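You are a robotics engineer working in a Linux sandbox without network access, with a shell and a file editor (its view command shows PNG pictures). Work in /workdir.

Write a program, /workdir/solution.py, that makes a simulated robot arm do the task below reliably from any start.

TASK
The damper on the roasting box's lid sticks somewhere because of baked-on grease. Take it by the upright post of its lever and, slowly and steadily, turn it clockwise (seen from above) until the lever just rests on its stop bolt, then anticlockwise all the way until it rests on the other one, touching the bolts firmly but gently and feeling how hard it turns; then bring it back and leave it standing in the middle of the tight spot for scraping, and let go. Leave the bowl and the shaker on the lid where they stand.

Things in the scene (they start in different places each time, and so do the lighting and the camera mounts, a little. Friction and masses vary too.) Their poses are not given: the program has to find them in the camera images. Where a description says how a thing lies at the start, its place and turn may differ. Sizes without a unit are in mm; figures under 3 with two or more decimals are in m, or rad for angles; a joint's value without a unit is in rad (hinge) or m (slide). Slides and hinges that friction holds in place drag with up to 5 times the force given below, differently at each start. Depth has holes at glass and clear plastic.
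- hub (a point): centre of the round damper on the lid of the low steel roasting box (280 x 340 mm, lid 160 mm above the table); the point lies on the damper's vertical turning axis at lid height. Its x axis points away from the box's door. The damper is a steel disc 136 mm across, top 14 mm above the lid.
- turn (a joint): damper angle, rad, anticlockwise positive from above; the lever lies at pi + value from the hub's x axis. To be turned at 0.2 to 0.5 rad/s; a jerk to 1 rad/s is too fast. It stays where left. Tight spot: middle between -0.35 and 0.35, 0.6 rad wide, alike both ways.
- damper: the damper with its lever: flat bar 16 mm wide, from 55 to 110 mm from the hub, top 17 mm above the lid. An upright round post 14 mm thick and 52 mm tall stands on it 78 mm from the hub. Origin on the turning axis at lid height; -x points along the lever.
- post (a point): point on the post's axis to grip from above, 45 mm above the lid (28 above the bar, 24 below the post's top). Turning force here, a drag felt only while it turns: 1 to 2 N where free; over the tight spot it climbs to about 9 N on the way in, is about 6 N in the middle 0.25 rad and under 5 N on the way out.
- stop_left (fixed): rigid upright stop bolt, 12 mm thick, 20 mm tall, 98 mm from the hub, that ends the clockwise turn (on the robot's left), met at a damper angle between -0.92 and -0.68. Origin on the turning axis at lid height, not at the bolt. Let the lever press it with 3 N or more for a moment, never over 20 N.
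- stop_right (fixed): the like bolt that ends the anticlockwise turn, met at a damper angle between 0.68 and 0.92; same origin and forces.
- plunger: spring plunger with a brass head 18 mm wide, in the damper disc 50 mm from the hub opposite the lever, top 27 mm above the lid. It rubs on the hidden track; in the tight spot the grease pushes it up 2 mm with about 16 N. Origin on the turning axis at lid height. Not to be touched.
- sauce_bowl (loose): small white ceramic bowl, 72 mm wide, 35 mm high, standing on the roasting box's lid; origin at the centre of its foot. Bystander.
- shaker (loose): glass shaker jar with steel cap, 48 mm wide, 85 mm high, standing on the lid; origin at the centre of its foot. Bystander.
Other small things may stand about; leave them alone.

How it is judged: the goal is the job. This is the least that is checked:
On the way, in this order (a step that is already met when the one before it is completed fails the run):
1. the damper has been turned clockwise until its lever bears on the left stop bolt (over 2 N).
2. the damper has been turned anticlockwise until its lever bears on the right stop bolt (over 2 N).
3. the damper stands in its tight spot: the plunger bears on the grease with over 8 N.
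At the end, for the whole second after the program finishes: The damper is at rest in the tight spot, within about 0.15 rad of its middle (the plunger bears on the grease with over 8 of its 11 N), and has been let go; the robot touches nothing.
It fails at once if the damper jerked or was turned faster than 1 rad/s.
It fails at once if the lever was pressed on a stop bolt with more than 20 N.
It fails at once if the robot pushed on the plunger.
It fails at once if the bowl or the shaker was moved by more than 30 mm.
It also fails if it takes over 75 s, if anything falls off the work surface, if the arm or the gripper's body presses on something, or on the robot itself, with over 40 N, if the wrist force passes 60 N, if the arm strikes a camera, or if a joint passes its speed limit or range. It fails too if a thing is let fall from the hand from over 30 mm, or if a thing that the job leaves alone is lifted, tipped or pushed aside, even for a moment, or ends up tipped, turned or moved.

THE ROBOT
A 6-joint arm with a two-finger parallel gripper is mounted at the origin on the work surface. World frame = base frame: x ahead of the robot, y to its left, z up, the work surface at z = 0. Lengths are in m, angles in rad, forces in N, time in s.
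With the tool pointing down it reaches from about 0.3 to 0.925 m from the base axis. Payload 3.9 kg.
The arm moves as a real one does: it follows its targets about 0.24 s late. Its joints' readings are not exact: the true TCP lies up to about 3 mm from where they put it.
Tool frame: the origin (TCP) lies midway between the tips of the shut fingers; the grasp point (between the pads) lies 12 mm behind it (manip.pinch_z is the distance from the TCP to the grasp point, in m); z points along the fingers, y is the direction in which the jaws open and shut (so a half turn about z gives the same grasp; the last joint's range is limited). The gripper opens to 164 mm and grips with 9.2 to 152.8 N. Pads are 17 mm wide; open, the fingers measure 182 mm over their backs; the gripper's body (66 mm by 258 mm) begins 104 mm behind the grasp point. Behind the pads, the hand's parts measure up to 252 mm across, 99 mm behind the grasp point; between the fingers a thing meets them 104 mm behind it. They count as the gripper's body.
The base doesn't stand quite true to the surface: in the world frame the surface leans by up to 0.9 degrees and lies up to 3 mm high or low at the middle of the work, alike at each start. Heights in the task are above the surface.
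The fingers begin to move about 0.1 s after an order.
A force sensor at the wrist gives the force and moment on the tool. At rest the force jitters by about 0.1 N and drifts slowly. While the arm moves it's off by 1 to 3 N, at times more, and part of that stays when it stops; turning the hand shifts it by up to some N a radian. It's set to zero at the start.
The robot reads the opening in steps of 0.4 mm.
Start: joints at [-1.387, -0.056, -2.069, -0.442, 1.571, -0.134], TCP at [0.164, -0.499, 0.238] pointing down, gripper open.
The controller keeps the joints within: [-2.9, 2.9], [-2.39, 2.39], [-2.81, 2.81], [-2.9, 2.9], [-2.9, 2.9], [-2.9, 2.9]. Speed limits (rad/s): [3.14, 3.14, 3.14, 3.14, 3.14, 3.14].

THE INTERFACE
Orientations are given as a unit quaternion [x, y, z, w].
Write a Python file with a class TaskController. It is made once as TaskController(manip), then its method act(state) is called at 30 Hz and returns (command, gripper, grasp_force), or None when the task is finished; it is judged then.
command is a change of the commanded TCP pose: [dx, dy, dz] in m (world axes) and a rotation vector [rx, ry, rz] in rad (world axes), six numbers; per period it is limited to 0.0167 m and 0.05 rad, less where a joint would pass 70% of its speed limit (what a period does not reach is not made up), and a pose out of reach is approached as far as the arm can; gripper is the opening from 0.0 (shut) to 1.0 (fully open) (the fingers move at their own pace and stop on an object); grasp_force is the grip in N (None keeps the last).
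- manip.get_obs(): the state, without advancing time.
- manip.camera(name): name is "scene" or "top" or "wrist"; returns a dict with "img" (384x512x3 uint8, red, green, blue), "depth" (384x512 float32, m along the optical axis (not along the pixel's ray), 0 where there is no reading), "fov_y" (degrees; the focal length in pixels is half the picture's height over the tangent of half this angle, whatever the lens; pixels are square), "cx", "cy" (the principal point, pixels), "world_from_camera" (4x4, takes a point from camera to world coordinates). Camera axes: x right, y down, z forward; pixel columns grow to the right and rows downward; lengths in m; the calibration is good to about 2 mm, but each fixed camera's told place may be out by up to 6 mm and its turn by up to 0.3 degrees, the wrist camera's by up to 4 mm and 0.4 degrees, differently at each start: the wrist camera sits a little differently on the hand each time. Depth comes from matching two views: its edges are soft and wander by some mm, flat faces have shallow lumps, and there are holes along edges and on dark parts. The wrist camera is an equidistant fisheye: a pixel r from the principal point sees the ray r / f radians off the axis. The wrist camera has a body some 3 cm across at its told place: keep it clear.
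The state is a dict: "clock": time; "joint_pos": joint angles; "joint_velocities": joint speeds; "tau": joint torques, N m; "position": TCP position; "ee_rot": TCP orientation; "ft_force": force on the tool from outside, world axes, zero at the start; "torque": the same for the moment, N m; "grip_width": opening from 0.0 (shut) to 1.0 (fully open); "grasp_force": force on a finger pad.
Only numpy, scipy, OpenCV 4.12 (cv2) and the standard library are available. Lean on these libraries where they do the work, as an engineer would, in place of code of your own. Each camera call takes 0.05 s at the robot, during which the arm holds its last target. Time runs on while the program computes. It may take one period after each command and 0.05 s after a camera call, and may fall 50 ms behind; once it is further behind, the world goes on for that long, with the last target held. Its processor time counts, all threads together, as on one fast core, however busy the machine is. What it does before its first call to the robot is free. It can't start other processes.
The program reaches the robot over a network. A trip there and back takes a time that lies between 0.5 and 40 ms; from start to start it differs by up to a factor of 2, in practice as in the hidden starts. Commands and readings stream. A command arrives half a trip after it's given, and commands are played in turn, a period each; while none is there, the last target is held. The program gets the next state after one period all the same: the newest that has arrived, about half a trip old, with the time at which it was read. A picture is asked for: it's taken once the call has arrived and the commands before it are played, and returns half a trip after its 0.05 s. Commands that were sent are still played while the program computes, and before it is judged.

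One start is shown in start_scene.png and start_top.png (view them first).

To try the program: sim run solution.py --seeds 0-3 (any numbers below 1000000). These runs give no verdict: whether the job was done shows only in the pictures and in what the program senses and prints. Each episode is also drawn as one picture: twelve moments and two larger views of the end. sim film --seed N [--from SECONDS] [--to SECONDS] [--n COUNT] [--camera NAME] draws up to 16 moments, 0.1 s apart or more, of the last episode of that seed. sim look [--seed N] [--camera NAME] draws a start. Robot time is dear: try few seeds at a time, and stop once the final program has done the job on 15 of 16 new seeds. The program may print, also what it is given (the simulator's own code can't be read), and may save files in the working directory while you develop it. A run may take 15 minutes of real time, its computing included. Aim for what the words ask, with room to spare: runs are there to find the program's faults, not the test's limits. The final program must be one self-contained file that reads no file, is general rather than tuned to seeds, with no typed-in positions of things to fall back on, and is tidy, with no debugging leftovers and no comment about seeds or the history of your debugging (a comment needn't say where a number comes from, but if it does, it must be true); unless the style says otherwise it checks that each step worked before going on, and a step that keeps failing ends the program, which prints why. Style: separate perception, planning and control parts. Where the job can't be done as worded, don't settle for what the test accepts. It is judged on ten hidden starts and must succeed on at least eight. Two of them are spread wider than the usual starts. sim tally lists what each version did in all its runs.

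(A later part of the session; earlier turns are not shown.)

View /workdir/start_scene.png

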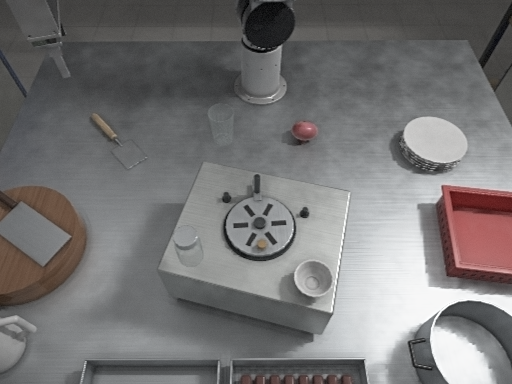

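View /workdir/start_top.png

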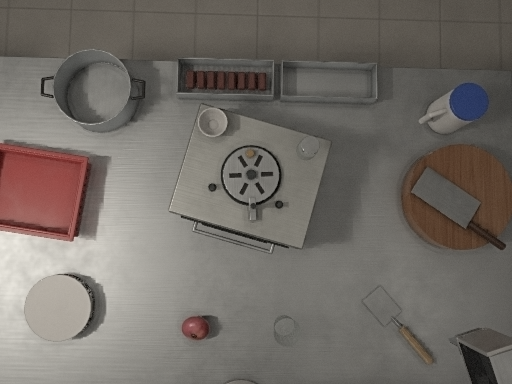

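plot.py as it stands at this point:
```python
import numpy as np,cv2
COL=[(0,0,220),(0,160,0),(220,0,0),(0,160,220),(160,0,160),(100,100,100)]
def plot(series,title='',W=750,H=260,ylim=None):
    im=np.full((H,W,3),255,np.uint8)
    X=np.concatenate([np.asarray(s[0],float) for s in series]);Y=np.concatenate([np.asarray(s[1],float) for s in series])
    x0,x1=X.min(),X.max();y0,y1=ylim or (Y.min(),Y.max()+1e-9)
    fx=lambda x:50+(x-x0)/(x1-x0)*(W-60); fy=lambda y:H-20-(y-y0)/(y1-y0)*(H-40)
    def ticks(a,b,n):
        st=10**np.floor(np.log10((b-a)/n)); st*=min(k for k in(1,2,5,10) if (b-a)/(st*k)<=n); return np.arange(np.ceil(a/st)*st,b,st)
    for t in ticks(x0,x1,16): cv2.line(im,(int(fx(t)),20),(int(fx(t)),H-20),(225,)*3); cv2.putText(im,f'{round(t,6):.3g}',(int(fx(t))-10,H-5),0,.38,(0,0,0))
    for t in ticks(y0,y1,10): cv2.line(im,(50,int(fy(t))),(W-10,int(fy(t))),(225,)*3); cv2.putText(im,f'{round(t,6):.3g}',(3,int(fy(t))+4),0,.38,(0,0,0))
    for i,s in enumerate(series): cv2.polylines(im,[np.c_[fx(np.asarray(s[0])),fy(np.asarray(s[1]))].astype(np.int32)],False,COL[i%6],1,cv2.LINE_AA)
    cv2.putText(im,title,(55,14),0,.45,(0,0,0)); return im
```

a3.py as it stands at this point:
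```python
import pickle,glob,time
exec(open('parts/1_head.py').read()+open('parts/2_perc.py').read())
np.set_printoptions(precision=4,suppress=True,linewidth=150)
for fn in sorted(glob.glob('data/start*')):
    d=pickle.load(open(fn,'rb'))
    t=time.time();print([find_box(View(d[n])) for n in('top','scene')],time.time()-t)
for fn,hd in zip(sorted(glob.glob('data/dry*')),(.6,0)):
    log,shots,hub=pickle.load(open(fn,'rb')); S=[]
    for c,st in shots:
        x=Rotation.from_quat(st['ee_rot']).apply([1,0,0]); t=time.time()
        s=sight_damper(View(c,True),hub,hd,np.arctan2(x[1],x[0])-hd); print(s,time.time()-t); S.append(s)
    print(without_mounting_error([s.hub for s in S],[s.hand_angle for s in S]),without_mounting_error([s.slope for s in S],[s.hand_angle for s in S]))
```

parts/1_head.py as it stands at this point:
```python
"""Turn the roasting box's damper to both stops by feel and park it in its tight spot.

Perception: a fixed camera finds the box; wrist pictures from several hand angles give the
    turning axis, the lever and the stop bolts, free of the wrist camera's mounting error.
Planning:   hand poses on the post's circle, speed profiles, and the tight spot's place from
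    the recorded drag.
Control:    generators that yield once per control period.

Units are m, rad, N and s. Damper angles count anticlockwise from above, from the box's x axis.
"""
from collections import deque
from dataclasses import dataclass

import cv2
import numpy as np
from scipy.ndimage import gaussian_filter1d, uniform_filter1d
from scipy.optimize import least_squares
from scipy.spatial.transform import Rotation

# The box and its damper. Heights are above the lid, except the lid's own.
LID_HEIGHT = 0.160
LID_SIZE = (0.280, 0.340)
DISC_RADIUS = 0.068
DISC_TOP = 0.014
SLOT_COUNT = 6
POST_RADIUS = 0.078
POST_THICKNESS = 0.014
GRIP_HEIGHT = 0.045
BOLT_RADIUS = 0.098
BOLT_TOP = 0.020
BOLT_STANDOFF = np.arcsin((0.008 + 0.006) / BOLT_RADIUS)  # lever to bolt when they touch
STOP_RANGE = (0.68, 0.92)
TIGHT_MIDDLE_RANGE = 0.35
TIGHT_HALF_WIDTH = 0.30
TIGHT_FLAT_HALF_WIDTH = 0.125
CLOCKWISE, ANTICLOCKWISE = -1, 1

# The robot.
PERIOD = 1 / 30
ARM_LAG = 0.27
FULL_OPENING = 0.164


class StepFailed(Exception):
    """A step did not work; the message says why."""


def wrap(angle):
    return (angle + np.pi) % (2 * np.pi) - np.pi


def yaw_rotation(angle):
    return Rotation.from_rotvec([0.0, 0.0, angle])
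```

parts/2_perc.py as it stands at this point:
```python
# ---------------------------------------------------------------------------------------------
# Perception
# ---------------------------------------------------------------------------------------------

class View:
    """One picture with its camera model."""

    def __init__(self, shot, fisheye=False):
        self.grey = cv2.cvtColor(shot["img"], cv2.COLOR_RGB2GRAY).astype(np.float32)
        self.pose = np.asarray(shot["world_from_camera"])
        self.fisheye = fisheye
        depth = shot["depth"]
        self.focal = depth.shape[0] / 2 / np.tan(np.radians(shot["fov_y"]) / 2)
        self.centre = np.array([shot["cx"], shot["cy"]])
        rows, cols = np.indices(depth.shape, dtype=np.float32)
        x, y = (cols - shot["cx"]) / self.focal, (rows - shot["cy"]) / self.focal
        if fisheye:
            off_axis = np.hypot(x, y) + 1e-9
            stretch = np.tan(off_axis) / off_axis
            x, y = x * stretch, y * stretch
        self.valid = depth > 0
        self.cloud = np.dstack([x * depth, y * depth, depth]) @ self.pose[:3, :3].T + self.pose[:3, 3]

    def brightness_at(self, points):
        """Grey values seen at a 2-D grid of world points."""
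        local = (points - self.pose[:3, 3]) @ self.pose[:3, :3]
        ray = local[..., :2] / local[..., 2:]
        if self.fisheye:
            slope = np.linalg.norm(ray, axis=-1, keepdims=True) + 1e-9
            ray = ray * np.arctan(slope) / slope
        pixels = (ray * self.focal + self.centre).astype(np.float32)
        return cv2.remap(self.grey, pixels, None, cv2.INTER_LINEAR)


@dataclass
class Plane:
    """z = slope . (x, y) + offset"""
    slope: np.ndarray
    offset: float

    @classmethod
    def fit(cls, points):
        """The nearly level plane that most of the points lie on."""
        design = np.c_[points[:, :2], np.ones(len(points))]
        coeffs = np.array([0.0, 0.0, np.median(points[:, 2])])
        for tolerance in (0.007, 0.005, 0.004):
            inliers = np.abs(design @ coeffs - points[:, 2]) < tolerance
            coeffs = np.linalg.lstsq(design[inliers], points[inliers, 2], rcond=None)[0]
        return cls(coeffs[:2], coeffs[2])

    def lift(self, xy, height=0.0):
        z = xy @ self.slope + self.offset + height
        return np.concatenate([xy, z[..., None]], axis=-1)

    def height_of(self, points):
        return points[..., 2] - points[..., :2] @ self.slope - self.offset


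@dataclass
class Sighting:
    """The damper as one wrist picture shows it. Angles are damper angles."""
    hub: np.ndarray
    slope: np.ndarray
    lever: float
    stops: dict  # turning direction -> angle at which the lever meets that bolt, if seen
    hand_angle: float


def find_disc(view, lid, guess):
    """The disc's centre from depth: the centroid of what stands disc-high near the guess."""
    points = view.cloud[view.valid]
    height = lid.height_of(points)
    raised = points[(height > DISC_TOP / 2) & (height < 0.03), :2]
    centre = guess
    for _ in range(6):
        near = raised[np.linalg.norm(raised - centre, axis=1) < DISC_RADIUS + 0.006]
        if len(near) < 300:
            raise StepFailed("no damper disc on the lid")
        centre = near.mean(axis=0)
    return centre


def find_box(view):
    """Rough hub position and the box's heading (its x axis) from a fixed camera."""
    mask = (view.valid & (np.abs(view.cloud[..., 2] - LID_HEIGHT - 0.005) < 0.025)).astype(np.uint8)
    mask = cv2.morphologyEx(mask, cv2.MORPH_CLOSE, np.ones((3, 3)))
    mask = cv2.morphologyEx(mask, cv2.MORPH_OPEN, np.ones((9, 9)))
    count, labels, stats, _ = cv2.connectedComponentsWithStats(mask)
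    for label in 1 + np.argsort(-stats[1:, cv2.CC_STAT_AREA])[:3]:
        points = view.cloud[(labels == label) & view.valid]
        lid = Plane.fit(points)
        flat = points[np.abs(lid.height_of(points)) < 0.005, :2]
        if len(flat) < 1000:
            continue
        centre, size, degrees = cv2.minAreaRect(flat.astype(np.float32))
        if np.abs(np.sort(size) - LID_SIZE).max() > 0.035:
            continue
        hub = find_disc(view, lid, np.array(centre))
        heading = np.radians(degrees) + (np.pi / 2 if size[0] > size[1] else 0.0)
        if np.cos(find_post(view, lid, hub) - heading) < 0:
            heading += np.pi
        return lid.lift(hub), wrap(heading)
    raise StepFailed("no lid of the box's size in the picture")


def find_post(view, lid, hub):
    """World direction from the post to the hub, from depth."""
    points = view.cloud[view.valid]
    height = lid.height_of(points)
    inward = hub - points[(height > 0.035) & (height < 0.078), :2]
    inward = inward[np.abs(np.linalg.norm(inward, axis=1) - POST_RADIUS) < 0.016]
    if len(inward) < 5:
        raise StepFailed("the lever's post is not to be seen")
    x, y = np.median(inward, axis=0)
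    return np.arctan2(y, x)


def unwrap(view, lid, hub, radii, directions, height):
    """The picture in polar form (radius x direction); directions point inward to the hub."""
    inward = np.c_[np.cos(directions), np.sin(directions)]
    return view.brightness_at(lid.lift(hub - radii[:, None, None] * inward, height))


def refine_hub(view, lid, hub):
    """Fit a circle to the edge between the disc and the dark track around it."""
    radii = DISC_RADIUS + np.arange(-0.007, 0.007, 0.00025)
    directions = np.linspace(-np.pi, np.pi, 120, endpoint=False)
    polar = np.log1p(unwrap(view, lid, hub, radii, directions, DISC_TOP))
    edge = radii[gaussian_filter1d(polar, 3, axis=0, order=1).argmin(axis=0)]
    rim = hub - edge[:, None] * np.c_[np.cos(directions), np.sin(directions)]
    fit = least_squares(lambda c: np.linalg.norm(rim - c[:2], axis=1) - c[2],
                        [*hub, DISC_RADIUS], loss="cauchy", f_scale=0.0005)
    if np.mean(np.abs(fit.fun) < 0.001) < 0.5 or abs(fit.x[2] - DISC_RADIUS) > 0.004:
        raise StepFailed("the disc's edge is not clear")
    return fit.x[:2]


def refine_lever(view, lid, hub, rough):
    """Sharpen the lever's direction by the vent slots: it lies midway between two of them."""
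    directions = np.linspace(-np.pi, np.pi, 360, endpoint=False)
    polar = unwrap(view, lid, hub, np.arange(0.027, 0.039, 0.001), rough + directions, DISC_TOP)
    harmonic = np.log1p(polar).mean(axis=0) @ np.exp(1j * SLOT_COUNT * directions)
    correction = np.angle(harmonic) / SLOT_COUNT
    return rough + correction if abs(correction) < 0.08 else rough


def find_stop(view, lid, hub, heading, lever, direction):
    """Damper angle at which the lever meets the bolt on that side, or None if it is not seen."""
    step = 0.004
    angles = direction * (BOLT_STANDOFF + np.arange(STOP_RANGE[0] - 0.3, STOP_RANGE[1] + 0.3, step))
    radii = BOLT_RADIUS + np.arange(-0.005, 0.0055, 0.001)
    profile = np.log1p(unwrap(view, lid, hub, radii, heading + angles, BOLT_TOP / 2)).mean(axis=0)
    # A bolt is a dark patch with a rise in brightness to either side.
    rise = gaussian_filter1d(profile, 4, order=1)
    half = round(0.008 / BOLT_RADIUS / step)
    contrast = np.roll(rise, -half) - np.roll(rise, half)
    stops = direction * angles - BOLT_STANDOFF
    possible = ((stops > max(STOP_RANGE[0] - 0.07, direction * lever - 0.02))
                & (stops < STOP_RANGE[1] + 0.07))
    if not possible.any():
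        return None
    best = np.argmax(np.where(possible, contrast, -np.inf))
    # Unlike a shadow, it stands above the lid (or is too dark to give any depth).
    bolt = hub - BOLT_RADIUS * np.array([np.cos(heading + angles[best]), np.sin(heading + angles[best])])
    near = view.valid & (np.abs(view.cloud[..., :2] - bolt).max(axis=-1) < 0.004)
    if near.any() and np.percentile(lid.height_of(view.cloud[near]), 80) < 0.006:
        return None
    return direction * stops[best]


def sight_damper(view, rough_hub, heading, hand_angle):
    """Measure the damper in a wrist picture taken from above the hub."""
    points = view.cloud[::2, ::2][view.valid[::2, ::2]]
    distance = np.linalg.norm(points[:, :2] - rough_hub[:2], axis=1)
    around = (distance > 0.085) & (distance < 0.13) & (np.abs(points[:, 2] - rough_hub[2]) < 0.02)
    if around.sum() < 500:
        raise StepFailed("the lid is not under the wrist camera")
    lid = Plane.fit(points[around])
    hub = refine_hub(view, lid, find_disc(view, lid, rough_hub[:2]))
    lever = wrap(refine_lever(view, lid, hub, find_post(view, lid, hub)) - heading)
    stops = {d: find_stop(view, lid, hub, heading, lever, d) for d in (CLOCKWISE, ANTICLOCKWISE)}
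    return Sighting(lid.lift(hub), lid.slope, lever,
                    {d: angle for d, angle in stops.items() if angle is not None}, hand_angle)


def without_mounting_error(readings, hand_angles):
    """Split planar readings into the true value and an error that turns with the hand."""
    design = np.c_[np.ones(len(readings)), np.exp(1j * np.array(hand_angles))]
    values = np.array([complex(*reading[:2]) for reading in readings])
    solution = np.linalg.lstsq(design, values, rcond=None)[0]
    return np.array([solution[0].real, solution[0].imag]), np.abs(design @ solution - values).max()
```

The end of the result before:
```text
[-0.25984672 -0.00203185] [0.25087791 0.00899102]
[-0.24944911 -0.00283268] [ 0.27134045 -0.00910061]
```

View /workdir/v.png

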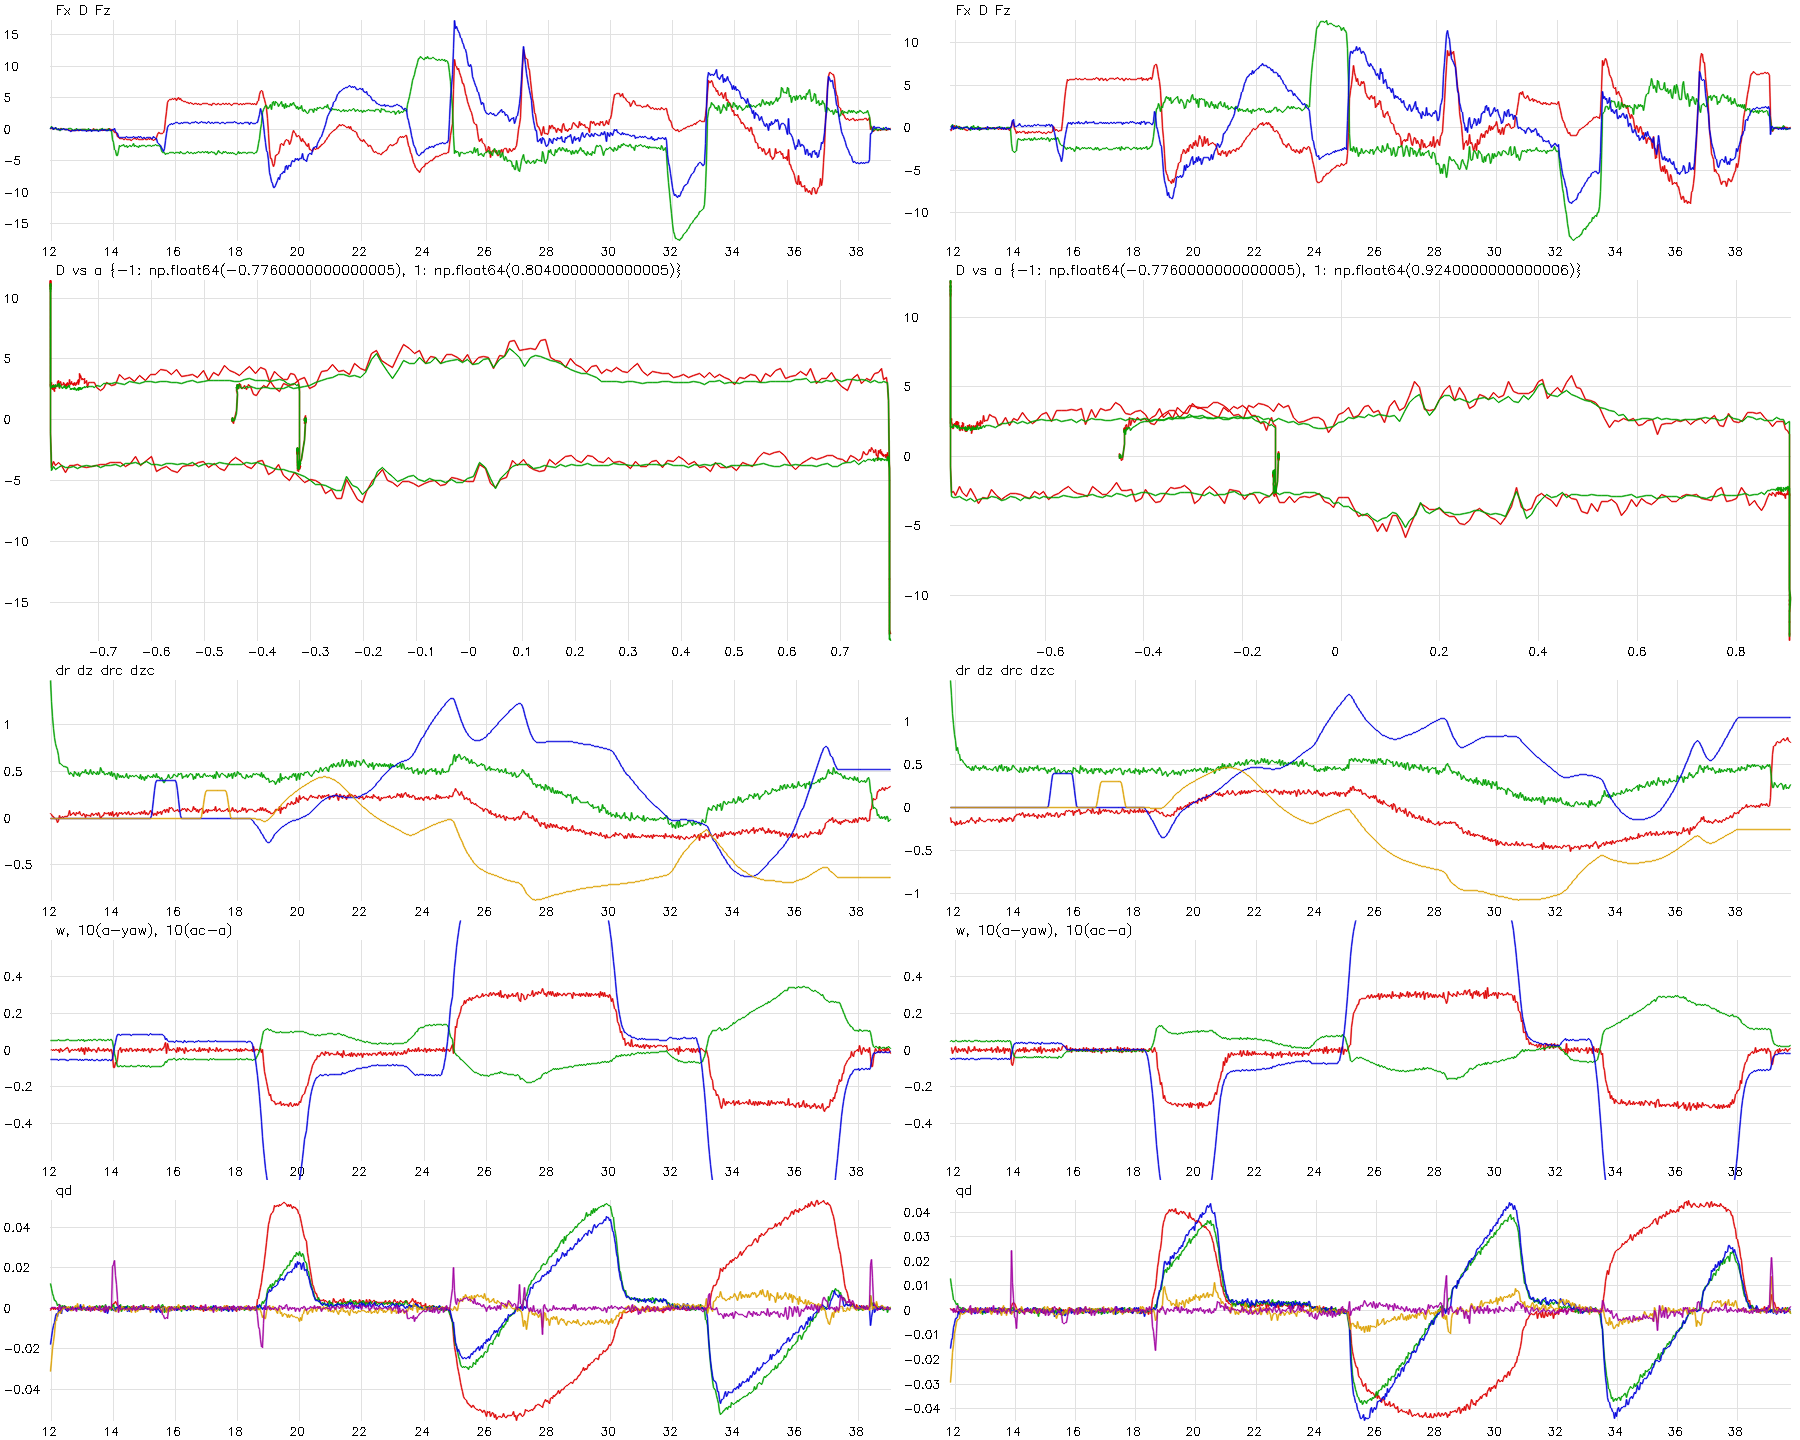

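```bash
cd /workdir; python3 - <<'E'
p='parts/1_head.py'; s=open(p).read()
s=s[:s.index('# The robot.')]+'''# The robot.
PERIOD = 1 / 30
FULL_OPENING = 0.164
SENSOR_TO_GRIP = 0.26  # from the wrist sensor to the grasp point, along the fingers

# How the job is done.
TRAVEL_SPEED = 0.35
TRAVEL_TURN_RATE = 1.2
DESCENT_SPEED = 0.08
VIEW_HEIGHT = 0.145  # of the grasp point; the fingers then hide neither bolt
VIEW_ANGLES = (-0.8, 0.8)
READY_OPENING = 0.038
GRIP_FORCE = 30.0
TURN_RATE = 0.3
TURN_ACCELERATION = 0.6
CREEP_RATE = 0.012  # arm and bolt are stiff and the arm lags, so the last bit must be this slow
CREEP_ZONE = 0.025
RUN_UP = 0.1  # shortest turn towards a bolt that shows the free drag
PRESS_FORCE = 8.0  # at the post, on top of the drag; about 6.5 N at the bolt
FORCE_GAIN = 0.0007  # rad/s per N
JAM_FORCE = 30.0
PARK_TOLERANCE = 0.05


'''+s[s.index('class StepFailed'):]
s=s.replace("from scipy.ndimage import gaussian_filter1d, uniform_filter1d","from scipy.ndimage import gaussian_filter1d")
open(p,'w').write(s)
p='parts/2_perc.py'; s=open(p).read()
s=s[:s.index('def sight_damper')]+'''def locate_disc(view, rough_hub):
    """The lid's plane and the hub's (x, y) in a wrist picture taken from above the hub."""
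    points = view.cloud[::2, ::2][view.valid[::2, ::2]]
    distance = np.linalg.norm(points[:, :2] - rough_hub[:2], axis=1)
    around = (distance > 0.085) & (distance < 0.13) & (np.abs(points[:, 2] - rough_hub[2]) < 0.02)
    if around.sum() < 500:
        raise StepFailed("the lid is not under the wrist camera")
    lid = Plane.fit(points[around])
    return lid, refine_hub(view, lid, find_disc(view, lid, rough_hub[:2]))


def sight_damper(view, rough_hub, heading, hand_angle):
    """Hub, lever and bolts from above, with the fingers clear of the post."""
    lid, hub = locate_disc(view, rough_hub)
    lever = wrap(refine_lever(view, lid, hub, find_post(view, lid, hub)) - heading)
    stops = {d: find_stop(view, lid, hub, heading, lever, d) for d in (CLOCKWISE, ANTICLOCKWISE)}
    return Sighting(lid.lift(hub), lid.slope, lever, stops, hand_angle)


def sight_held_lever(view, damper):
    """The lever's angle while the fingers hide the post."""
    lid, hub = locate_disc(view, damper.hub)
    return wrap(refine_lever(view, lid, hub, damper.heading + damper.lever) - damper.heading)


def without_mounting_error(readings, hand_angles):
    """Split planar readings into the true value and an error that turns with the hand.

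    Returns the true value and the largest misfit.
    """
    design = np.c_[np.ones(len(readings)), np.exp(1j * np.array(hand_angles))]
    values = np.array([complex(*reading[:2]) for reading in readings])
    solution = np.linalg.lstsq(design, values, rcond=None)[0]
    return np.array([solution[0].real, solution[0].imag]), np.abs(design @ solution - values).max()


def agreed(angles, what):
    """The mean of the readings that agree; at least two must."""
    angles = np.array([angle for angle in angles if angle is not None])
    close = angles[np.abs(angles - np.median(angles)) < 0.015] if len(angles) else angles
    if len(close) < 2:
        raise StepFailed(f"the wrist pictures do not agree on {what}")
    return close.mean()


def fuse(sightings, heading):
    """One model of the damper from sightings at different hand angles."""
    hand_angles = [s.hand_angle for s in sightings]
    xy, misfit = without_mounting_error([s.hub for s in sightings], hand_angles)
    if misfit > 0.001:
        raise StepFailed("the wrist pictures do not agree on the hub")
    slope, _ = without_mounting_error([s.slope for s in sightings], hand_angles)
    return Damper(
        hub=np.r_[xy, np.mean([s.hub[2] for s in sightings])], heading=heading, slope=slope,
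        lever=agreed([s.lever for s in sightings], "the lever"),
        stops={d: agreed([s.stops[d] for s in sightings], f"the {SIDE[d]} bolt") for d in SIDE})


def turning_force(force, moment):
    """The anticlockwise force at the post that equals the hand's whole moment about the hub.

    Takes the load on the tool in tool axes (y is anticlockwise, z down). The pads pass on a
    twist as well as a push. The push shows both in the force and, with less noise, in the
    bending moment at the wrist.
    """
    push = -0.3 * force[1] + 0.7 * moment[0] / SENSOR_TO_GRIP
    return push + moment[2] / POST_RADIUS


'''
open(p,'w').write(s)
p='parts/1_head.py'; s=open(p).read()
s=s.replace('CLOCKWISE, ANTICLOCKWISE = -1, 1\n','CLOCKWISE, ANTICLOCKWISE = -1, 1\nSIDE = {CLOCKWISE: "left", ANTICLOCKWISE: "right"}\n')
open(p,'w').write(s)
E
sed -i 's/meets that bolt, if seen/meets that bolt, or None/' parts/2_perc.py
cat > parts/3_plan.py <<'E'
# ---------------------------------------------------------------------------------------------
# Planning
# ---------------------------------------------------------------------------------------------

class Damper:
    """Where the damper is, and the hand poses that go with it."""

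    def __init__(self, hub, heading, slope=(0.0, 0.0), lever=None, stops=None):
        self.hub, self.heading, self.lever, self.stops = hub, heading, lever, stops
        self.frame = Rotation.from_rotvec([slope[1], -slope[0], 0.0]) * yaw_rotation(heading)

    def grasp_pose(self, angle, height=GRIP_HEIGHT, radius=POST_RADIUS):
        """Grasp point and hand rotation: jaws across the lever, wrist camera over the hub."""
        turned = self.frame * yaw_rotation(angle)
        return (self.hub + turned.apply([-radius, 0.0, height]),
                turned * Rotation.from_rotvec([np.pi, 0.0, 0.0]))

    def angle_of(self, point):
        x, y, _ = self.frame.inv().apply(self.hub - point)
        return np.arctan2(y, x)


def plan_move(start, goal, speed):
    """Poses, one per period, on a smooth path that swings round the robot's base."""
    ends = np.array([[np.hypot(*p[:2]), np.arctan2(p[1], p[0]), p[2]] for p, _ in (start, goal)])
    change = ends[1] - ends[0]
    length = np.linalg.norm(change * [1.0, ends[:, 0].max(), 1.0])
    turn = (goal[1] * start[1].inv()).as_rotvec()
    duration = max(0.4, 1.5 * length / speed, 1.5 * np.linalg.norm(turn) / TRAVEL_TURN_RATE)
    for t in np.linspace(0.0, 1.0, int(duration / PERIOD) + 2)[1:]:
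        share = t * t * (3 - 2 * t)
        reach, bearing, z = ends[0] + share * change
        yield (np.array([reach * np.cos(bearing), reach * np.sin(bearing), z]),
               Rotation.from_rotvec(share * turn) * start[1])


def plan_turn(distance):
    """Signed rates, one per period, that turn steadily by that distance, with soft ends."""
    left, rate = abs(distance), 0.0
    while left > 1e-6:
        rate = min(TURN_RATE, rate + TURN_ACCELERATION * PERIOD,
                   np.sqrt(2 * TURN_ACCELERATION * left), left / PERIOD)
        left -= rate * PERIOD
        yield np.sign(distance) * rate


def find_tight_spot(record):
    """The tight spot's middle from (angle, direction, turning force) samples; None if unclear.

    The plunger rides up a ramp, over a flat and down a ramp. Its friction follows its lift and
    opposes the motion; on the ramps its spring also pushes the damper outward. The sizes of
    both, of the free drag and of the sensor's bias are fitted for each candidate middle.
    """
    angle, direction, force = np.array(record).T
    background = np.c_[direction, np.ones_like(angle), angle]

    def fit(design):
        sizes = np.linalg.lstsq(design, force, rcond=None)[0]
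        return sizes, np.sum((design @ sizes - force) ** 2)

    best, least = None, 0.6 * fit(background)[1]
    for middle in np.arange(-TIGHT_MIDDLE_RANGE - 0.08, TIGHT_MIDDLE_RANGE + 0.08, 0.005):
        away = np.abs(angle - middle)
        lift = np.clip((TIGHT_HALF_WIDTH - away) / (TIGHT_HALF_WIDTH - TIGHT_FLAT_HALF_WIDTH), 0, 1)
        climb = lift * (away > TIGHT_FLAT_HALF_WIDTH) * np.sign(middle - angle)
        (friction, spring, *_), misfit = fit(np.c_[lift * direction, climb, background])
        if misfit < least and min(friction, spring) > -0.2 and friction + spring > 0.7:
            best, least = middle, misfit
    return best


E
cat > parts/4_ctrl.py <<'E'
# ---------------------------------------------------------------------------------------------
# Control
# ---------------------------------------------------------------------------------------------

class Arm:
    """Keeps the hand's target (grasp point and rotation) and turns it into commands."""

    def __init__(self, manip, state):
        self.manip = manip
        self.pinch = np.array([0.0, 0.0, manip.pinch_z])
        self.loads = deque(maxlen=10)
        self.load_zero = np.zeros(6)
        self.opening = FULL_OPENING
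        self.update(state)
        self.target = self.sent = self.pose

    def update(self, state):
        rotation = Rotation.from_quat(state["ee_rot"])
        self.pose = (state["position"] - rotation.apply(self.pinch), rotation)
        self.width = state["grip_width"] * FULL_OPENING
        self.pad_force = state["grasp_force"]
        self.loads.append(rotation.inv().apply([state["ft_force"], state["torque"]]).ravel())

    def command(self):
        (point, rotation), (last_point, last_rotation) = self.target, self.sent
        shift = point + rotation.apply(self.pinch) - last_point - last_rotation.apply(self.pinch)
        self.sent = self.target
        return (np.r_[shift, (rotation * last_rotation.inv()).as_rotvec()],
                self.opening / FULL_OPENING, GRIP_FORCE)

    def load(self):
        """Force and moment on the tool since the last tare, in tool axes."""
        return np.split(self.loads[-1] - self.load_zero, 2)

    def tare(self):
        self.load_zero = np.mean(self.loads, axis=0)

    def look(self, camera):
        return View(self.manip.camera(camera), fisheye=camera == "wrist")

    def wait(self, seconds):
        for _ in range(round(seconds / PERIOD)):
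            yield

    def move(self, goal, speed=TRAVEL_SPEED, force_limit=np.inf):
        for self.target in plan_move(self.target, goal, speed):
            if np.linalg.norm(self.load()[0]) > force_limit:
                self.target = self.pose
                raise StepFailed("the hand ran into something")
            yield

    def go_to(self, goal, speed=TRAVEL_SPEED, force_limit=np.inf):
        """Move, come to rest, and make up for whatever the arm did not follow."""
        for _ in range(3):
            yield from self.move(goal, speed, force_limit)
            yield from self.wait(0.6)
            if (np.linalg.norm(self.pose[0] - goal[0]) < 0.002
                    and (self.pose[1] * goal[1].inv()).magnitude() < 0.02):
                return
            self.target = self.sent = self.pose
        raise StepFailed("the arm does not reach its target")

    def rise_to(self, z):
        point, rotation = self.target
        yield from self.move((np.r_[point[:2], max(z, point[2])], rotation), 0.2)

    def move_fingers(self, opening, speed):
        start = self.opening
        steps = int(abs(opening - start) / speed / PERIOD) + 2
        for self.opening in np.linspace(start, opening, steps)[1:]:
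            yield


class Crank:
    """Turns the damper by its gripped post and feels the drag."""

    def __init__(self, arm, damper, seen_lever, record):
        self.arm, self.damper, self.record = arm, damper, record
        self.target = damper.lever
        self.give = np.zeros(2)  # towards the hub and downward
        # Angles are those the camera sees; the arm's own readings differ from them a little.
        self.offset = seen_lever - damper.angle_of(arm.pose[0])
        self.angles = deque([seen_lever], maxlen=6)
        self.forces = deque([0.0], maxlen=30)

    @property
    def angle(self):
        return self.angles[-1]

    def force(self, samples=2):
        """Anticlockwise turning force at the post, averaged over the last samples."""
        return np.mean(list(self.forces)[-samples:])

    def step(self, rate):
        """One period of turning. The circle gives way to side loads beyond the arm's friction."""
        side_load = self.arm.load()[0][[0, 2]]
        self.give += 1e-4 * (side_load - np.clip(side_load, -6.0, 6.0)) * PERIOD
        self.target += rate * PERIOD
        self.arm.target = self.damper.grasp_pose(
            self.target, GRIP_HEIGHT - self.give[1], POST_RADIUS - self.give[0])
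        yield
        self.angles.append(self.damper.angle_of(self.arm.pose[0]) + self.offset)
        self.forces.append(turning_force(*self.arm.load()))
        if not holds_post(self.arm):
            raise StepFailed("the post slipped out of the fingers")
        if abs(self.force()) > JAM_FORCE or np.abs(self.give).max() > 0.005:
            raise StepFailed("the damper jams")

    def turn_to(self, angle):
        """Turn steadily, noting the drag wherever the damper is up to speed."""
        for rate in plan_turn(angle - self.offset - self.target):
            yield from self.step(rate)
            moved = (self.angle - self.angles[0]) * np.sign(rate)
            if moved > 0.6 * TURN_RATE * PERIOD * (self.angles.maxlen - 1):
                self.record.append((self.angle, np.sign(rate), self.force(1)))

    def push(self, force):
        """One period of steering the turning force towards a value."""
        yield from self.step(np.clip(FORCE_GAIN * (force - self.force()), -CREEP_RATE, CREEP_RATE))

    def touch_stop(self, direction):
        """Turn up to a bolt, creep onto it and lean on it for a moment."""
        expected = self.damper.stops[direction]
        if direction * (expected - self.angle) < RUN_UP:
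            yield from self.turn_to(expected - direction * RUN_UP)
        yield from self.turn_to(expected - direction * CREEP_ZONE)
        while True:
            drag = direction * np.median(list(self.forces)[-20:])
            if direction * self.force() > drag + 2.0:
                break
            if direction * (self.angle - expected) > 0.06:
                raise StepFailed(f"the {SIDE[direction]} bolt is not felt where it was seen")
            yield from self.step(direction * CREEP_RATE)
        pressed = 0.0
        for _ in range(round(6.0 / PERIOD)):
            yield from self.push(direction * (drag + PRESS_FORCE))
            surplus = direction * self.force() - drag
            pressed = pressed + PERIOD if surplus > 0.8 * PRESS_FORCE else 0.0
            if pressed > 0.5:
                print(f"{SIDE[direction]} bolt: seen at {expected:.3f}, felt at {self.angle:.3f} rad, "
                      f"pressed with {surplus * POST_RADIUS / BOLT_RADIUS:.1f} N; drag {drag:.1f} N")
                return
        raise StepFailed(f"the lever does not bear on the {SIDE[direction]} bolt")

    def come_to_rest(self):
        for _ in range(round(0.5 / PERIOD)):
            yield from self.step(0.0)

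    def unload(self):
        """Take the strain off the post, so that nothing springs when the fingers open."""
        for _ in range(round(1.0 / PERIOD)):
            yield from self.push(0.0)


def holds_post(arm):
    return abs(arm.width - POST_THICKNESS) < 0.003 and arm.pad_force > GRIP_FORCE / 3


def with_retries(step, attempts, recover=None):
    """Run step(attempt) until it works; the last failure is passed on."""
    for attempt in range(attempts):
        try:
            return (yield from step(attempt))
        except StepFailed as failure:
            if attempt == attempts - 1:
                raise
            print(f"trying again: {failure}")
            if recover:
                yield from recover()


class Job:
    """The steps of the task, in order."""

    def __init__(self, arm):
        self.arm = arm
        self.damper = None
        self.record = []

    def run(self):
        try:
            self.damper = yield from with_retries(self.locate_box, 4)
            yield from self.approach()
            crank = yield from with_retries(self.take_post, 2, recover=self.let_go)
            yield from crank.touch_stop(CLOCKWISE)
            yield from crank.touch_stop(ANTICLOCKWISE)
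            middle = yield from self.return_to_tight_spot(crank)
            yield from self.leave_at(crank, middle)
        except StepFailed as failure:
            print(f"giving up: {failure}")
            if self.damper is not None:
                yield from self.let_go()

    def locate_box(self, attempt):
        yield
        return Damper(*find_box(self.arm.look(("scene", "top")[attempt % 2])))

    def approach(self):
        self.arm.opening = READY_OPENING
        yield from self.arm.rise_to(self.damper.hub[2] + VIEW_HEIGHT)

    def sight_from(self, angle):
        yield from self.arm.go_to(self.damper.grasp_pose(angle, VIEW_HEIGHT))
        return sight_damper(self.arm.look("wrist"), self.damper.hub, self.damper.heading, angle)

    def survey(self, attempt):
        """Look from both sides and then from over the lever; a retry uses other viewpoints."""
        sightings = []
        for angle in VIEW_ANGLES:
            sightings.append((yield from self.sight_from(angle * (1 - 0.2 * attempt))))
        sightings.append((yield from self.sight_from(sightings[-1].lever)))
        return fuse(sightings, self.damper.heading)

    def take_post(self, _attempt):
        self.damper = yield from with_retries(self.survey, 3)
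        return (yield from self.grip())

    def grip(self):
        """Come down round the post and close so slowly that the fingers cannot flick the lever."""
        arm, damper = self.arm, self.damper
        yield from arm.go_to(damper.grasp_pose(damper.lever, GRIP_HEIGHT + 0.045), 2 * DESCENT_SPEED)
        arm.tare()
        yield from arm.go_to(damper.grasp_pose(damper.lever), DESCENT_SPEED, force_limit=10.0)
        yield from arm.move_fingers(POST_THICKNESS + 0.008, 0.04)
        arm.tare()
        yield from arm.move_fingers(POST_THICKNESS - 0.004, 0.008)
        arm.opening = 0.0
        yield from arm.wait(0.4)
        if not holds_post(arm):
            raise StepFailed("the fingers did not close on the post")
        return Crank(arm, damper, sight_held_lever(arm.look("wrist"), damper), self.record)

    def return_to_tight_spot(self, crank):
        """Turn back to the middle as felt so far, then correct it by what the way back showed."""
        middle = find_tight_spot(self.record)
        if middle is None:
            print("the tight spot is unclear; feeling along the way back too")
            yield from crank.turn_to(self.damper.stops[CLOCKWISE] + 2 * CREEP_ZONE)
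        else:
            yield from crank.turn_to(middle)
        yield from crank.come_to_rest()
        middle = find_tight_spot(self.record)
        if middle is None:
            raise StepFailed("no tight spot can be felt")
        return middle

    def leave_at(self, crank, middle):
        """Let go at the middle and check by eye that the lever stayed there."""
        for attempts_left in (1, 0):
            if abs(crank.angle - middle) > PARK_TOLERANCE / 2:
                yield from crank.turn_to(middle)
                yield from crank.come_to_rest()
            yield from crank.unload()
            yield from self.let_go()
            self.damper.lever = (yield from self.sight_from(middle)).lever
            print(f"tight spot felt at {middle:.3f} rad, damper left at {self.damper.lever:.3f} rad")
            if abs(self.damper.lever - middle) < PARK_TOLERANCE:
                return
            if attempts_left:
                crank = yield from self.grip()
        raise StepFailed("the damper does not stay in the middle of the tight spot")

    def let_go(self):
        arm = self.arm
        if arm.opening < POST_THICKNESS:
            arm.opening = POST_THICKNESS - 0.002
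            yield from arm.move_fingers(POST_THICKNESS + 0.005, 0.01)
        yield from arm.move_fingers(READY_OPENING, 0.04)
        yield from arm.wait(0.3)
        if arm.width < READY_OPENING - 0.005:
            raise StepFailed("the fingers do not open")
        yield from arm.rise_to(self.damper.hub[2] + VIEW_HEIGHT)


class TaskController:
    def __init__(self, manip):
        self.manip = manip
        self.arm = None
        self.steps = None

    def act(self, state):
        if self.arm is None:
            self.arm = Arm(self.manip, state)
            self.steps = Job(self.arm).run()
        self.arm.update(state)
        try:
            next(self.steps)
        except StopIteration:
            return None
        except StepFailed as failure:
            print(f"cannot withdraw: {failure}")
            return None
        return self.arm.command()
E
cat > parts/dev.py <<'E'


import pickle as _pk, os as _os
_Base=TaskController
class TaskController(_Base):
    def __init__(s,m):
        s.log=[]; s.shots=[]; outer=s
        class M:
            pinch_z=m.pinch_z
            def camera(_,n):
                c=m.camera(n); outer.shots.append((n,c,outer.log[-1]['clock'])); return c
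        super().__init__(M())
    def act(s,st):
        s.log.append(dict(st))
        if s.steps is not None and s.steps.gi_frame is not None: s.job=s.steps.gi_frame.f_locals['self']
        r=super().act(st)
        s.log[-1].update(cp=s.arm.target[0],op=s.arm.opening,load=np.concatenate(s.arm.load()),gp=s.arm.pose[0])
        if r is None:
            d=s.job.damper; name=f'{d.hub[0]:.3f}_{d.hub[1]:.3f}' if d else 'none'
            print('log',name, d and round(d.heading,2))
            _os.makedirs('/workdir/runs',exist_ok=True)
            _pk.dump(dict(log=s.log,shots=s.shots,record=s.job.record,damper=d and dict(hub=d.hub,heading=d.heading,fr=d.frame.as_quat(),stops=d.stops,lever=d.lever)),open(f'/workdir/runs/{name}.pkl','wb'))
        return r
E
cat > build.sh <<'E'
cat parts/1_head.py parts/2_perc.py parts/3_plan.py parts/4_ctrl.py > solution.py; cat solution.py parts/dev.py > dev.py
E
sh build.sh; sim run dev.py --seeds 0-3
cat > a5.py <<'E'
import pickle,glob,sys,os
from plot import *
from solution import *
rows=[]
fs=sorted(glob.glob('runs/*.pkl'),key=os.path.getmtime)[-int(sys.argv[1]):]
for fn in fs:
    r=pickle.load(open(fn,'rb')); log=r['log']; D=r['damper']
    op=np.array([l['op'] for l in log]); k=np.where(op<.02)[0]
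    if not len(k): print(fn,'no grip'); continue
    log=log[k[0]-10:k[-1]+20]
    g=lambda k:np.array([l[k] for l in log]); t=g('clock'); L=g('load')
    q=Rotation.from_quat(D['fr']).inv().apply(D['hub']-g('gp')); a=np.arctan2(q[:,1],q[:,0])
    Df=-L[:,1]+L[:,5]/.078; Dm=L[:,3]/.26+L[:,5]/.078; mid=find_tight_spot(r['record'])
    w=(a[2:]-a[:-2])/(t[2:]-t[:-2]); rec=np.array(r['record'])
    print(fn,'mid',mid and round(mid,3),'peakD',Df.min().round(1),Df.max().round(1),'side',abs(L[:,0]).max().round(1),abs(L[:,2]).max().round(1),'w',abs(w).max().round(2))
    m=abs(rec[:,2]).max()+1
    rows.append(np.hstack([plot([(t,L[:,0]),(t,Df),(t,L[:,2]),(t[1:-1],w*10)],fn+' Fx D Fz 10w',W=800),plot([(a,Df),(a,Dm),([mid or 0]*2,[-m,m])],'D vs a',W=800,ylim=(-m,m))]))
for i in range(0,len(rows),6): cv2.imwrite(f'v{i//6}.png',np.vstack(rows[i:i+6]))
E
python3 a5.py 4
```

View /workdir/v0.png

```text
seed 0: ran (43.03 s, 1.28 s of it while the program computed)
  peaks (forces smoothed over 0.04 s; joint_speed as a share of its limit): {'wrist_N': 22.28, 'joint_speed': 0.41}
  printed:
    left bolt: seen at -0.783, felt at -0.779 rad, pressed with 5.3 N; drag 2.1 N
    right bolt: seen at 0.924, felt at 0.921 rad, pressed with 6.0 N; drag 2.3 N
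    tight spot felt at 0.280 rad, damper left at 0.284 rad
    log 0.628_0.031 -0.02
seed 1: ran (43.41 s, 1.16 s of it while the program computed)
  peaks (forces smoothed over 0.04 s; joint_speed as a share of its limit): {'wrist_N': 21.02, 'joint_speed': 0.42}
  printed:
    left bolt: seen at -0.785, felt at -0.785 rad, pressed with 5.4 N; drag 2.9 N
    right bolt: seen at 0.792, felt at 0.797 rad, pressed with 7.7 N; drag 2.8 N
    tight spot felt at -0.055 rad, damper left at -0.071 rad
    log 0.499_0.183 0.59
seed 2: ran (40.81 s, 1.13 s of it while the program computed)
  peaks (forces smoothed over 0.04 s; joint_speed as a share of its limit): {'wrist_N': 24.24, 'joint_speed': 0.42}
  printed:
    left bolt: seen at -0.885, felt at -0.883 rad, pressed with 6.5 N; drag 2.0 N
    right bolt: seen at 0.831, felt at 0.827 rad, pressed with 5.7 N; drag 2.2 N
    tight spot felt at -0.305 rad, damper left at -0.307 rad
    log 0.540_-0.124 -0.64
seed 3: ran (40.88 s, 0.86 s of it while the program computed)
  peaks (forces smoothed over 0.04 s; joint_speed as a share of its limit): {'wrist_N': 23.61, 'joint_speed': 0.42}
  printed:
    left bolt: seen at -0.891, felt at -0.892 rad, pressed with 6.5 N; drag 2.8 N
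    right bolt: seen at 0.744, felt at 0.743 rad, pressed with 6.4 N; drag 2.9 N
    tight spot felt at 0.090 rad, damper left at 0.116 rad
    log 0.562_0.062 0.03
seed 0 drawn, picture: /workdir/pics/film_16_0.png
seed 1 drawn, picture: /workdir/pics/film_16_1.png
seed 2 drawn, picture: /workdir/pics/film_16_2.png
seed 3 drawn, picture: /workdir/pics/film_16_3.png
4 run
runs/0.540_-0.124.pkl mid -0.305 peakD -10.6 9.3 side 17.4 18.4 w 0.31
runs/0.628_0.031.pkl mid 0.28 peakD -9.0 10.3 side 16.3 16.6 w 0.32
runs/0.562_0.062.pkl mid 0.09 peakD -12.4 11.0 side 18.8 15.5 w 0.33
runs/0.499_0.183.pkl mid -0.055 peakD -10.4 12.5 side 16.6 15.6 w 0.33
```

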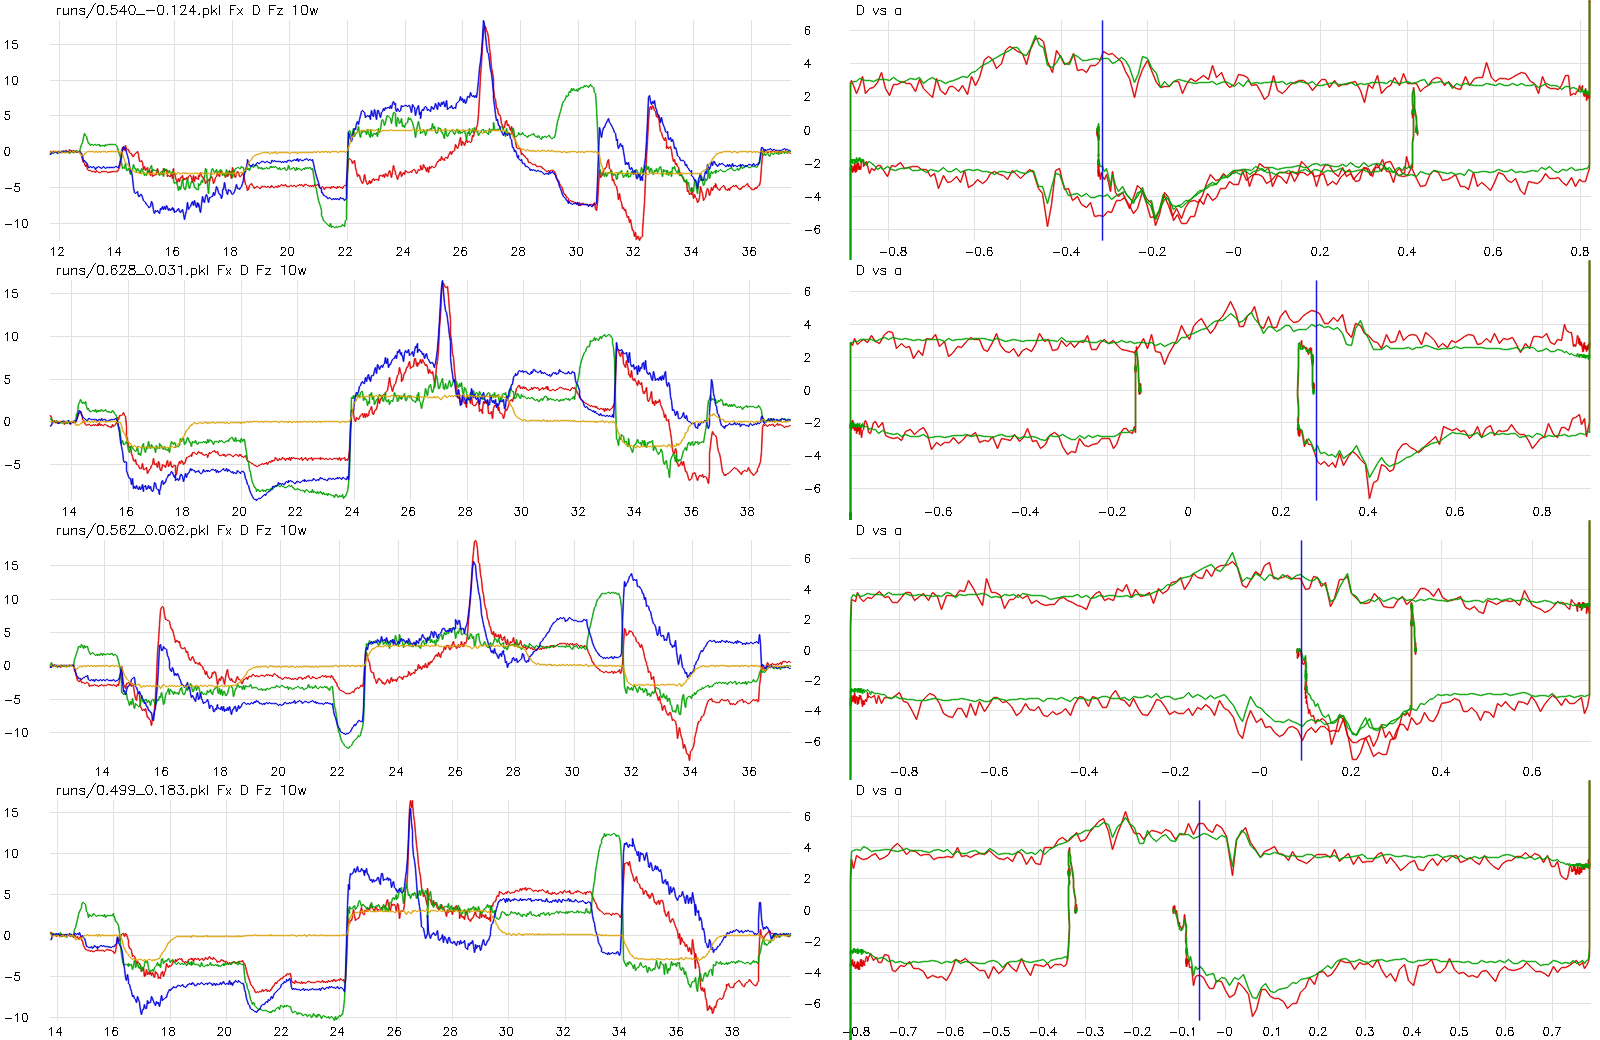

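View /workdir/pics/film_16_2.png

```bash
cd /workdir; cat > a6.py <<'E'
import pickle,glob,sys,os
from solution import *
np.set_printoptions(precision=3,suppress=True,linewidth=170)
for fn in sorted(glob.glob('runs/*.pkl'),key=os.path.getmtime)[-int(sys.argv[1]):]:
    r=pickle.load(open(fn,'rb')); D=r['damper']; out=[]
    for n,c,t in [s for s in r['shots'] if s[0]=='wrist'][:3]:
        v=View(c,True); lid,hub=locate_disc(v,D['hub']); s=sight_damper(v,D['hub'],D['heading'],0)
        P=v.cloud[v.valid]; h=lid.height_of(P); q=hub-P[:,:2]; a=wrap(np.arctan2(q[:,1],q[:,0])-D['heading']); rr=np.hypot(*q.T)
        row=[wrap(find_post(v,lid,hub)-D['heading'])-s.lever]
        for d in(-1,1):
            k=(abs(rr-.098)<.012)&(abs(a-D['stops'][d]-d*BOLT_STANDOFF)<.11)&(h>.008)&(h<.026)
            row+=[(s.stops[d] or np.nan)-D['stops'][d],np.mean(a[k])-d*BOLT_STANDOFF-D['stops'][d]]
        out.append(row)
    angle,direction,force=np.array(r['record']).T
    mid=find_tight_spot(r['record'])
    last=np.where(direction>0)[0]; last=last[np.r_[np.diff(last)>1,True]][0]
    away=abs(angle-mid); lift=np.clip((.3-away)/.175,0,1); climb=lift*(away>.125)*np.sign(mid-angle); bg=np.c_[direction,angle*0+1,angle]
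    x,e=np.linalg.lstsq(np.c_[lift*direction,climb,bg],force,rcond=None)[:2]; e0=np.linalg.lstsq(bg,force,rcond=None)[1]
    print(fn,'first/final',round(find_tight_spot(r['record'][:last]),3),round(mid,3),x,e/e0); print('   post',np.array(out)[:,0],'col',np.array(out)[:,[1,3]].T.ravel(),'depth',np.array(out)[:,[2,4]].T.ravel())
E
python3 a6.py 4
```

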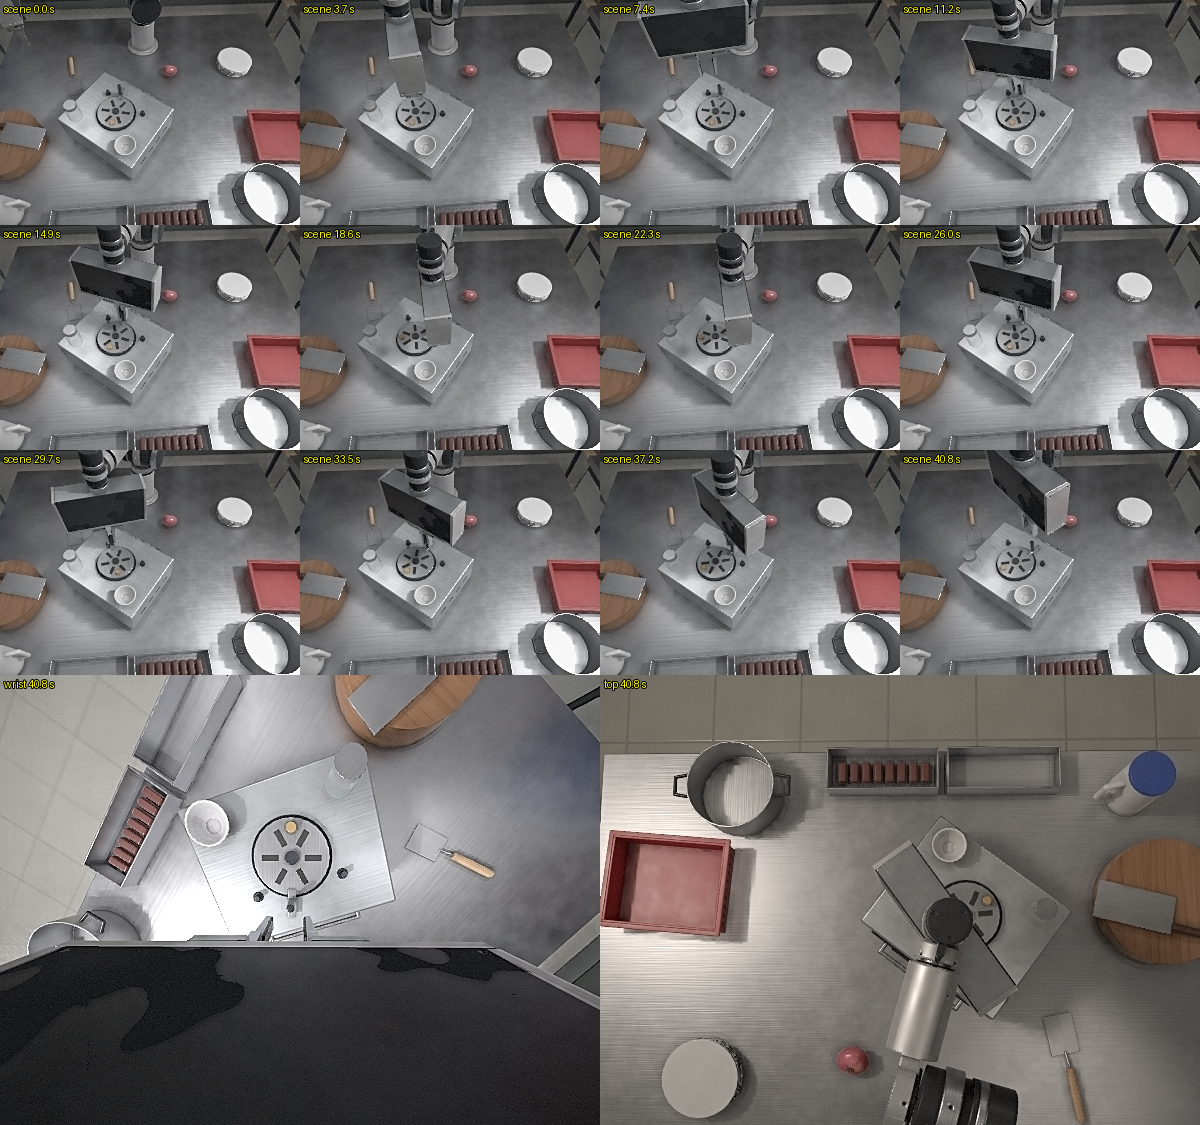

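```text
runs/0.540_-0.124.pkl first/final -0.315 -0.305 [ 1.388  1.338  2.702  0.134 -0.081] [0.157]
   post [ 0.003  0.001 -0.005] col [ 0.009  0.001 -0.011  0.001 -0.007  0.005] depth [-0.006 -0.002  0.     0.011 -0.005 -0.001]
runs/0.628_0.031.pkl first/final 0.235 0.28 [ 1.088  1.212  2.845  0.008 -0.106] [0.15]
   post [ 0.007 -0.     0.008] col [ 0.007 -0.009  0.003 -0.    -0.    -0.   ] depth [-0.003  0.004  0.01  -0.002 -0.004 -0.007]
runs/0.562_0.062.pkl first/final 0.085 0.09 [ 1.294  1.397  3.382  0.032 -0.145] [0.14]
   post [0.003 0.008 0.001] col [ 0.007 -0.009  0.003 -0.004  0.004  0.   ] depth [-0.018 -0.012 -0.011 -0.005 -0.01  -0.013]
runs/0.499_0.183.pkl first/final -0.1 -0.055 [ 1.201  1.245  3.509  0.043 -0.227] [0.167]
   post [-0.003 -0.001  0.011] col [ 0.001  0.001 -0.003 -0.004  0.008 -0.004] depth [-0.002 -0.    -0.004 -0.004 -0.001 -0.001]
```

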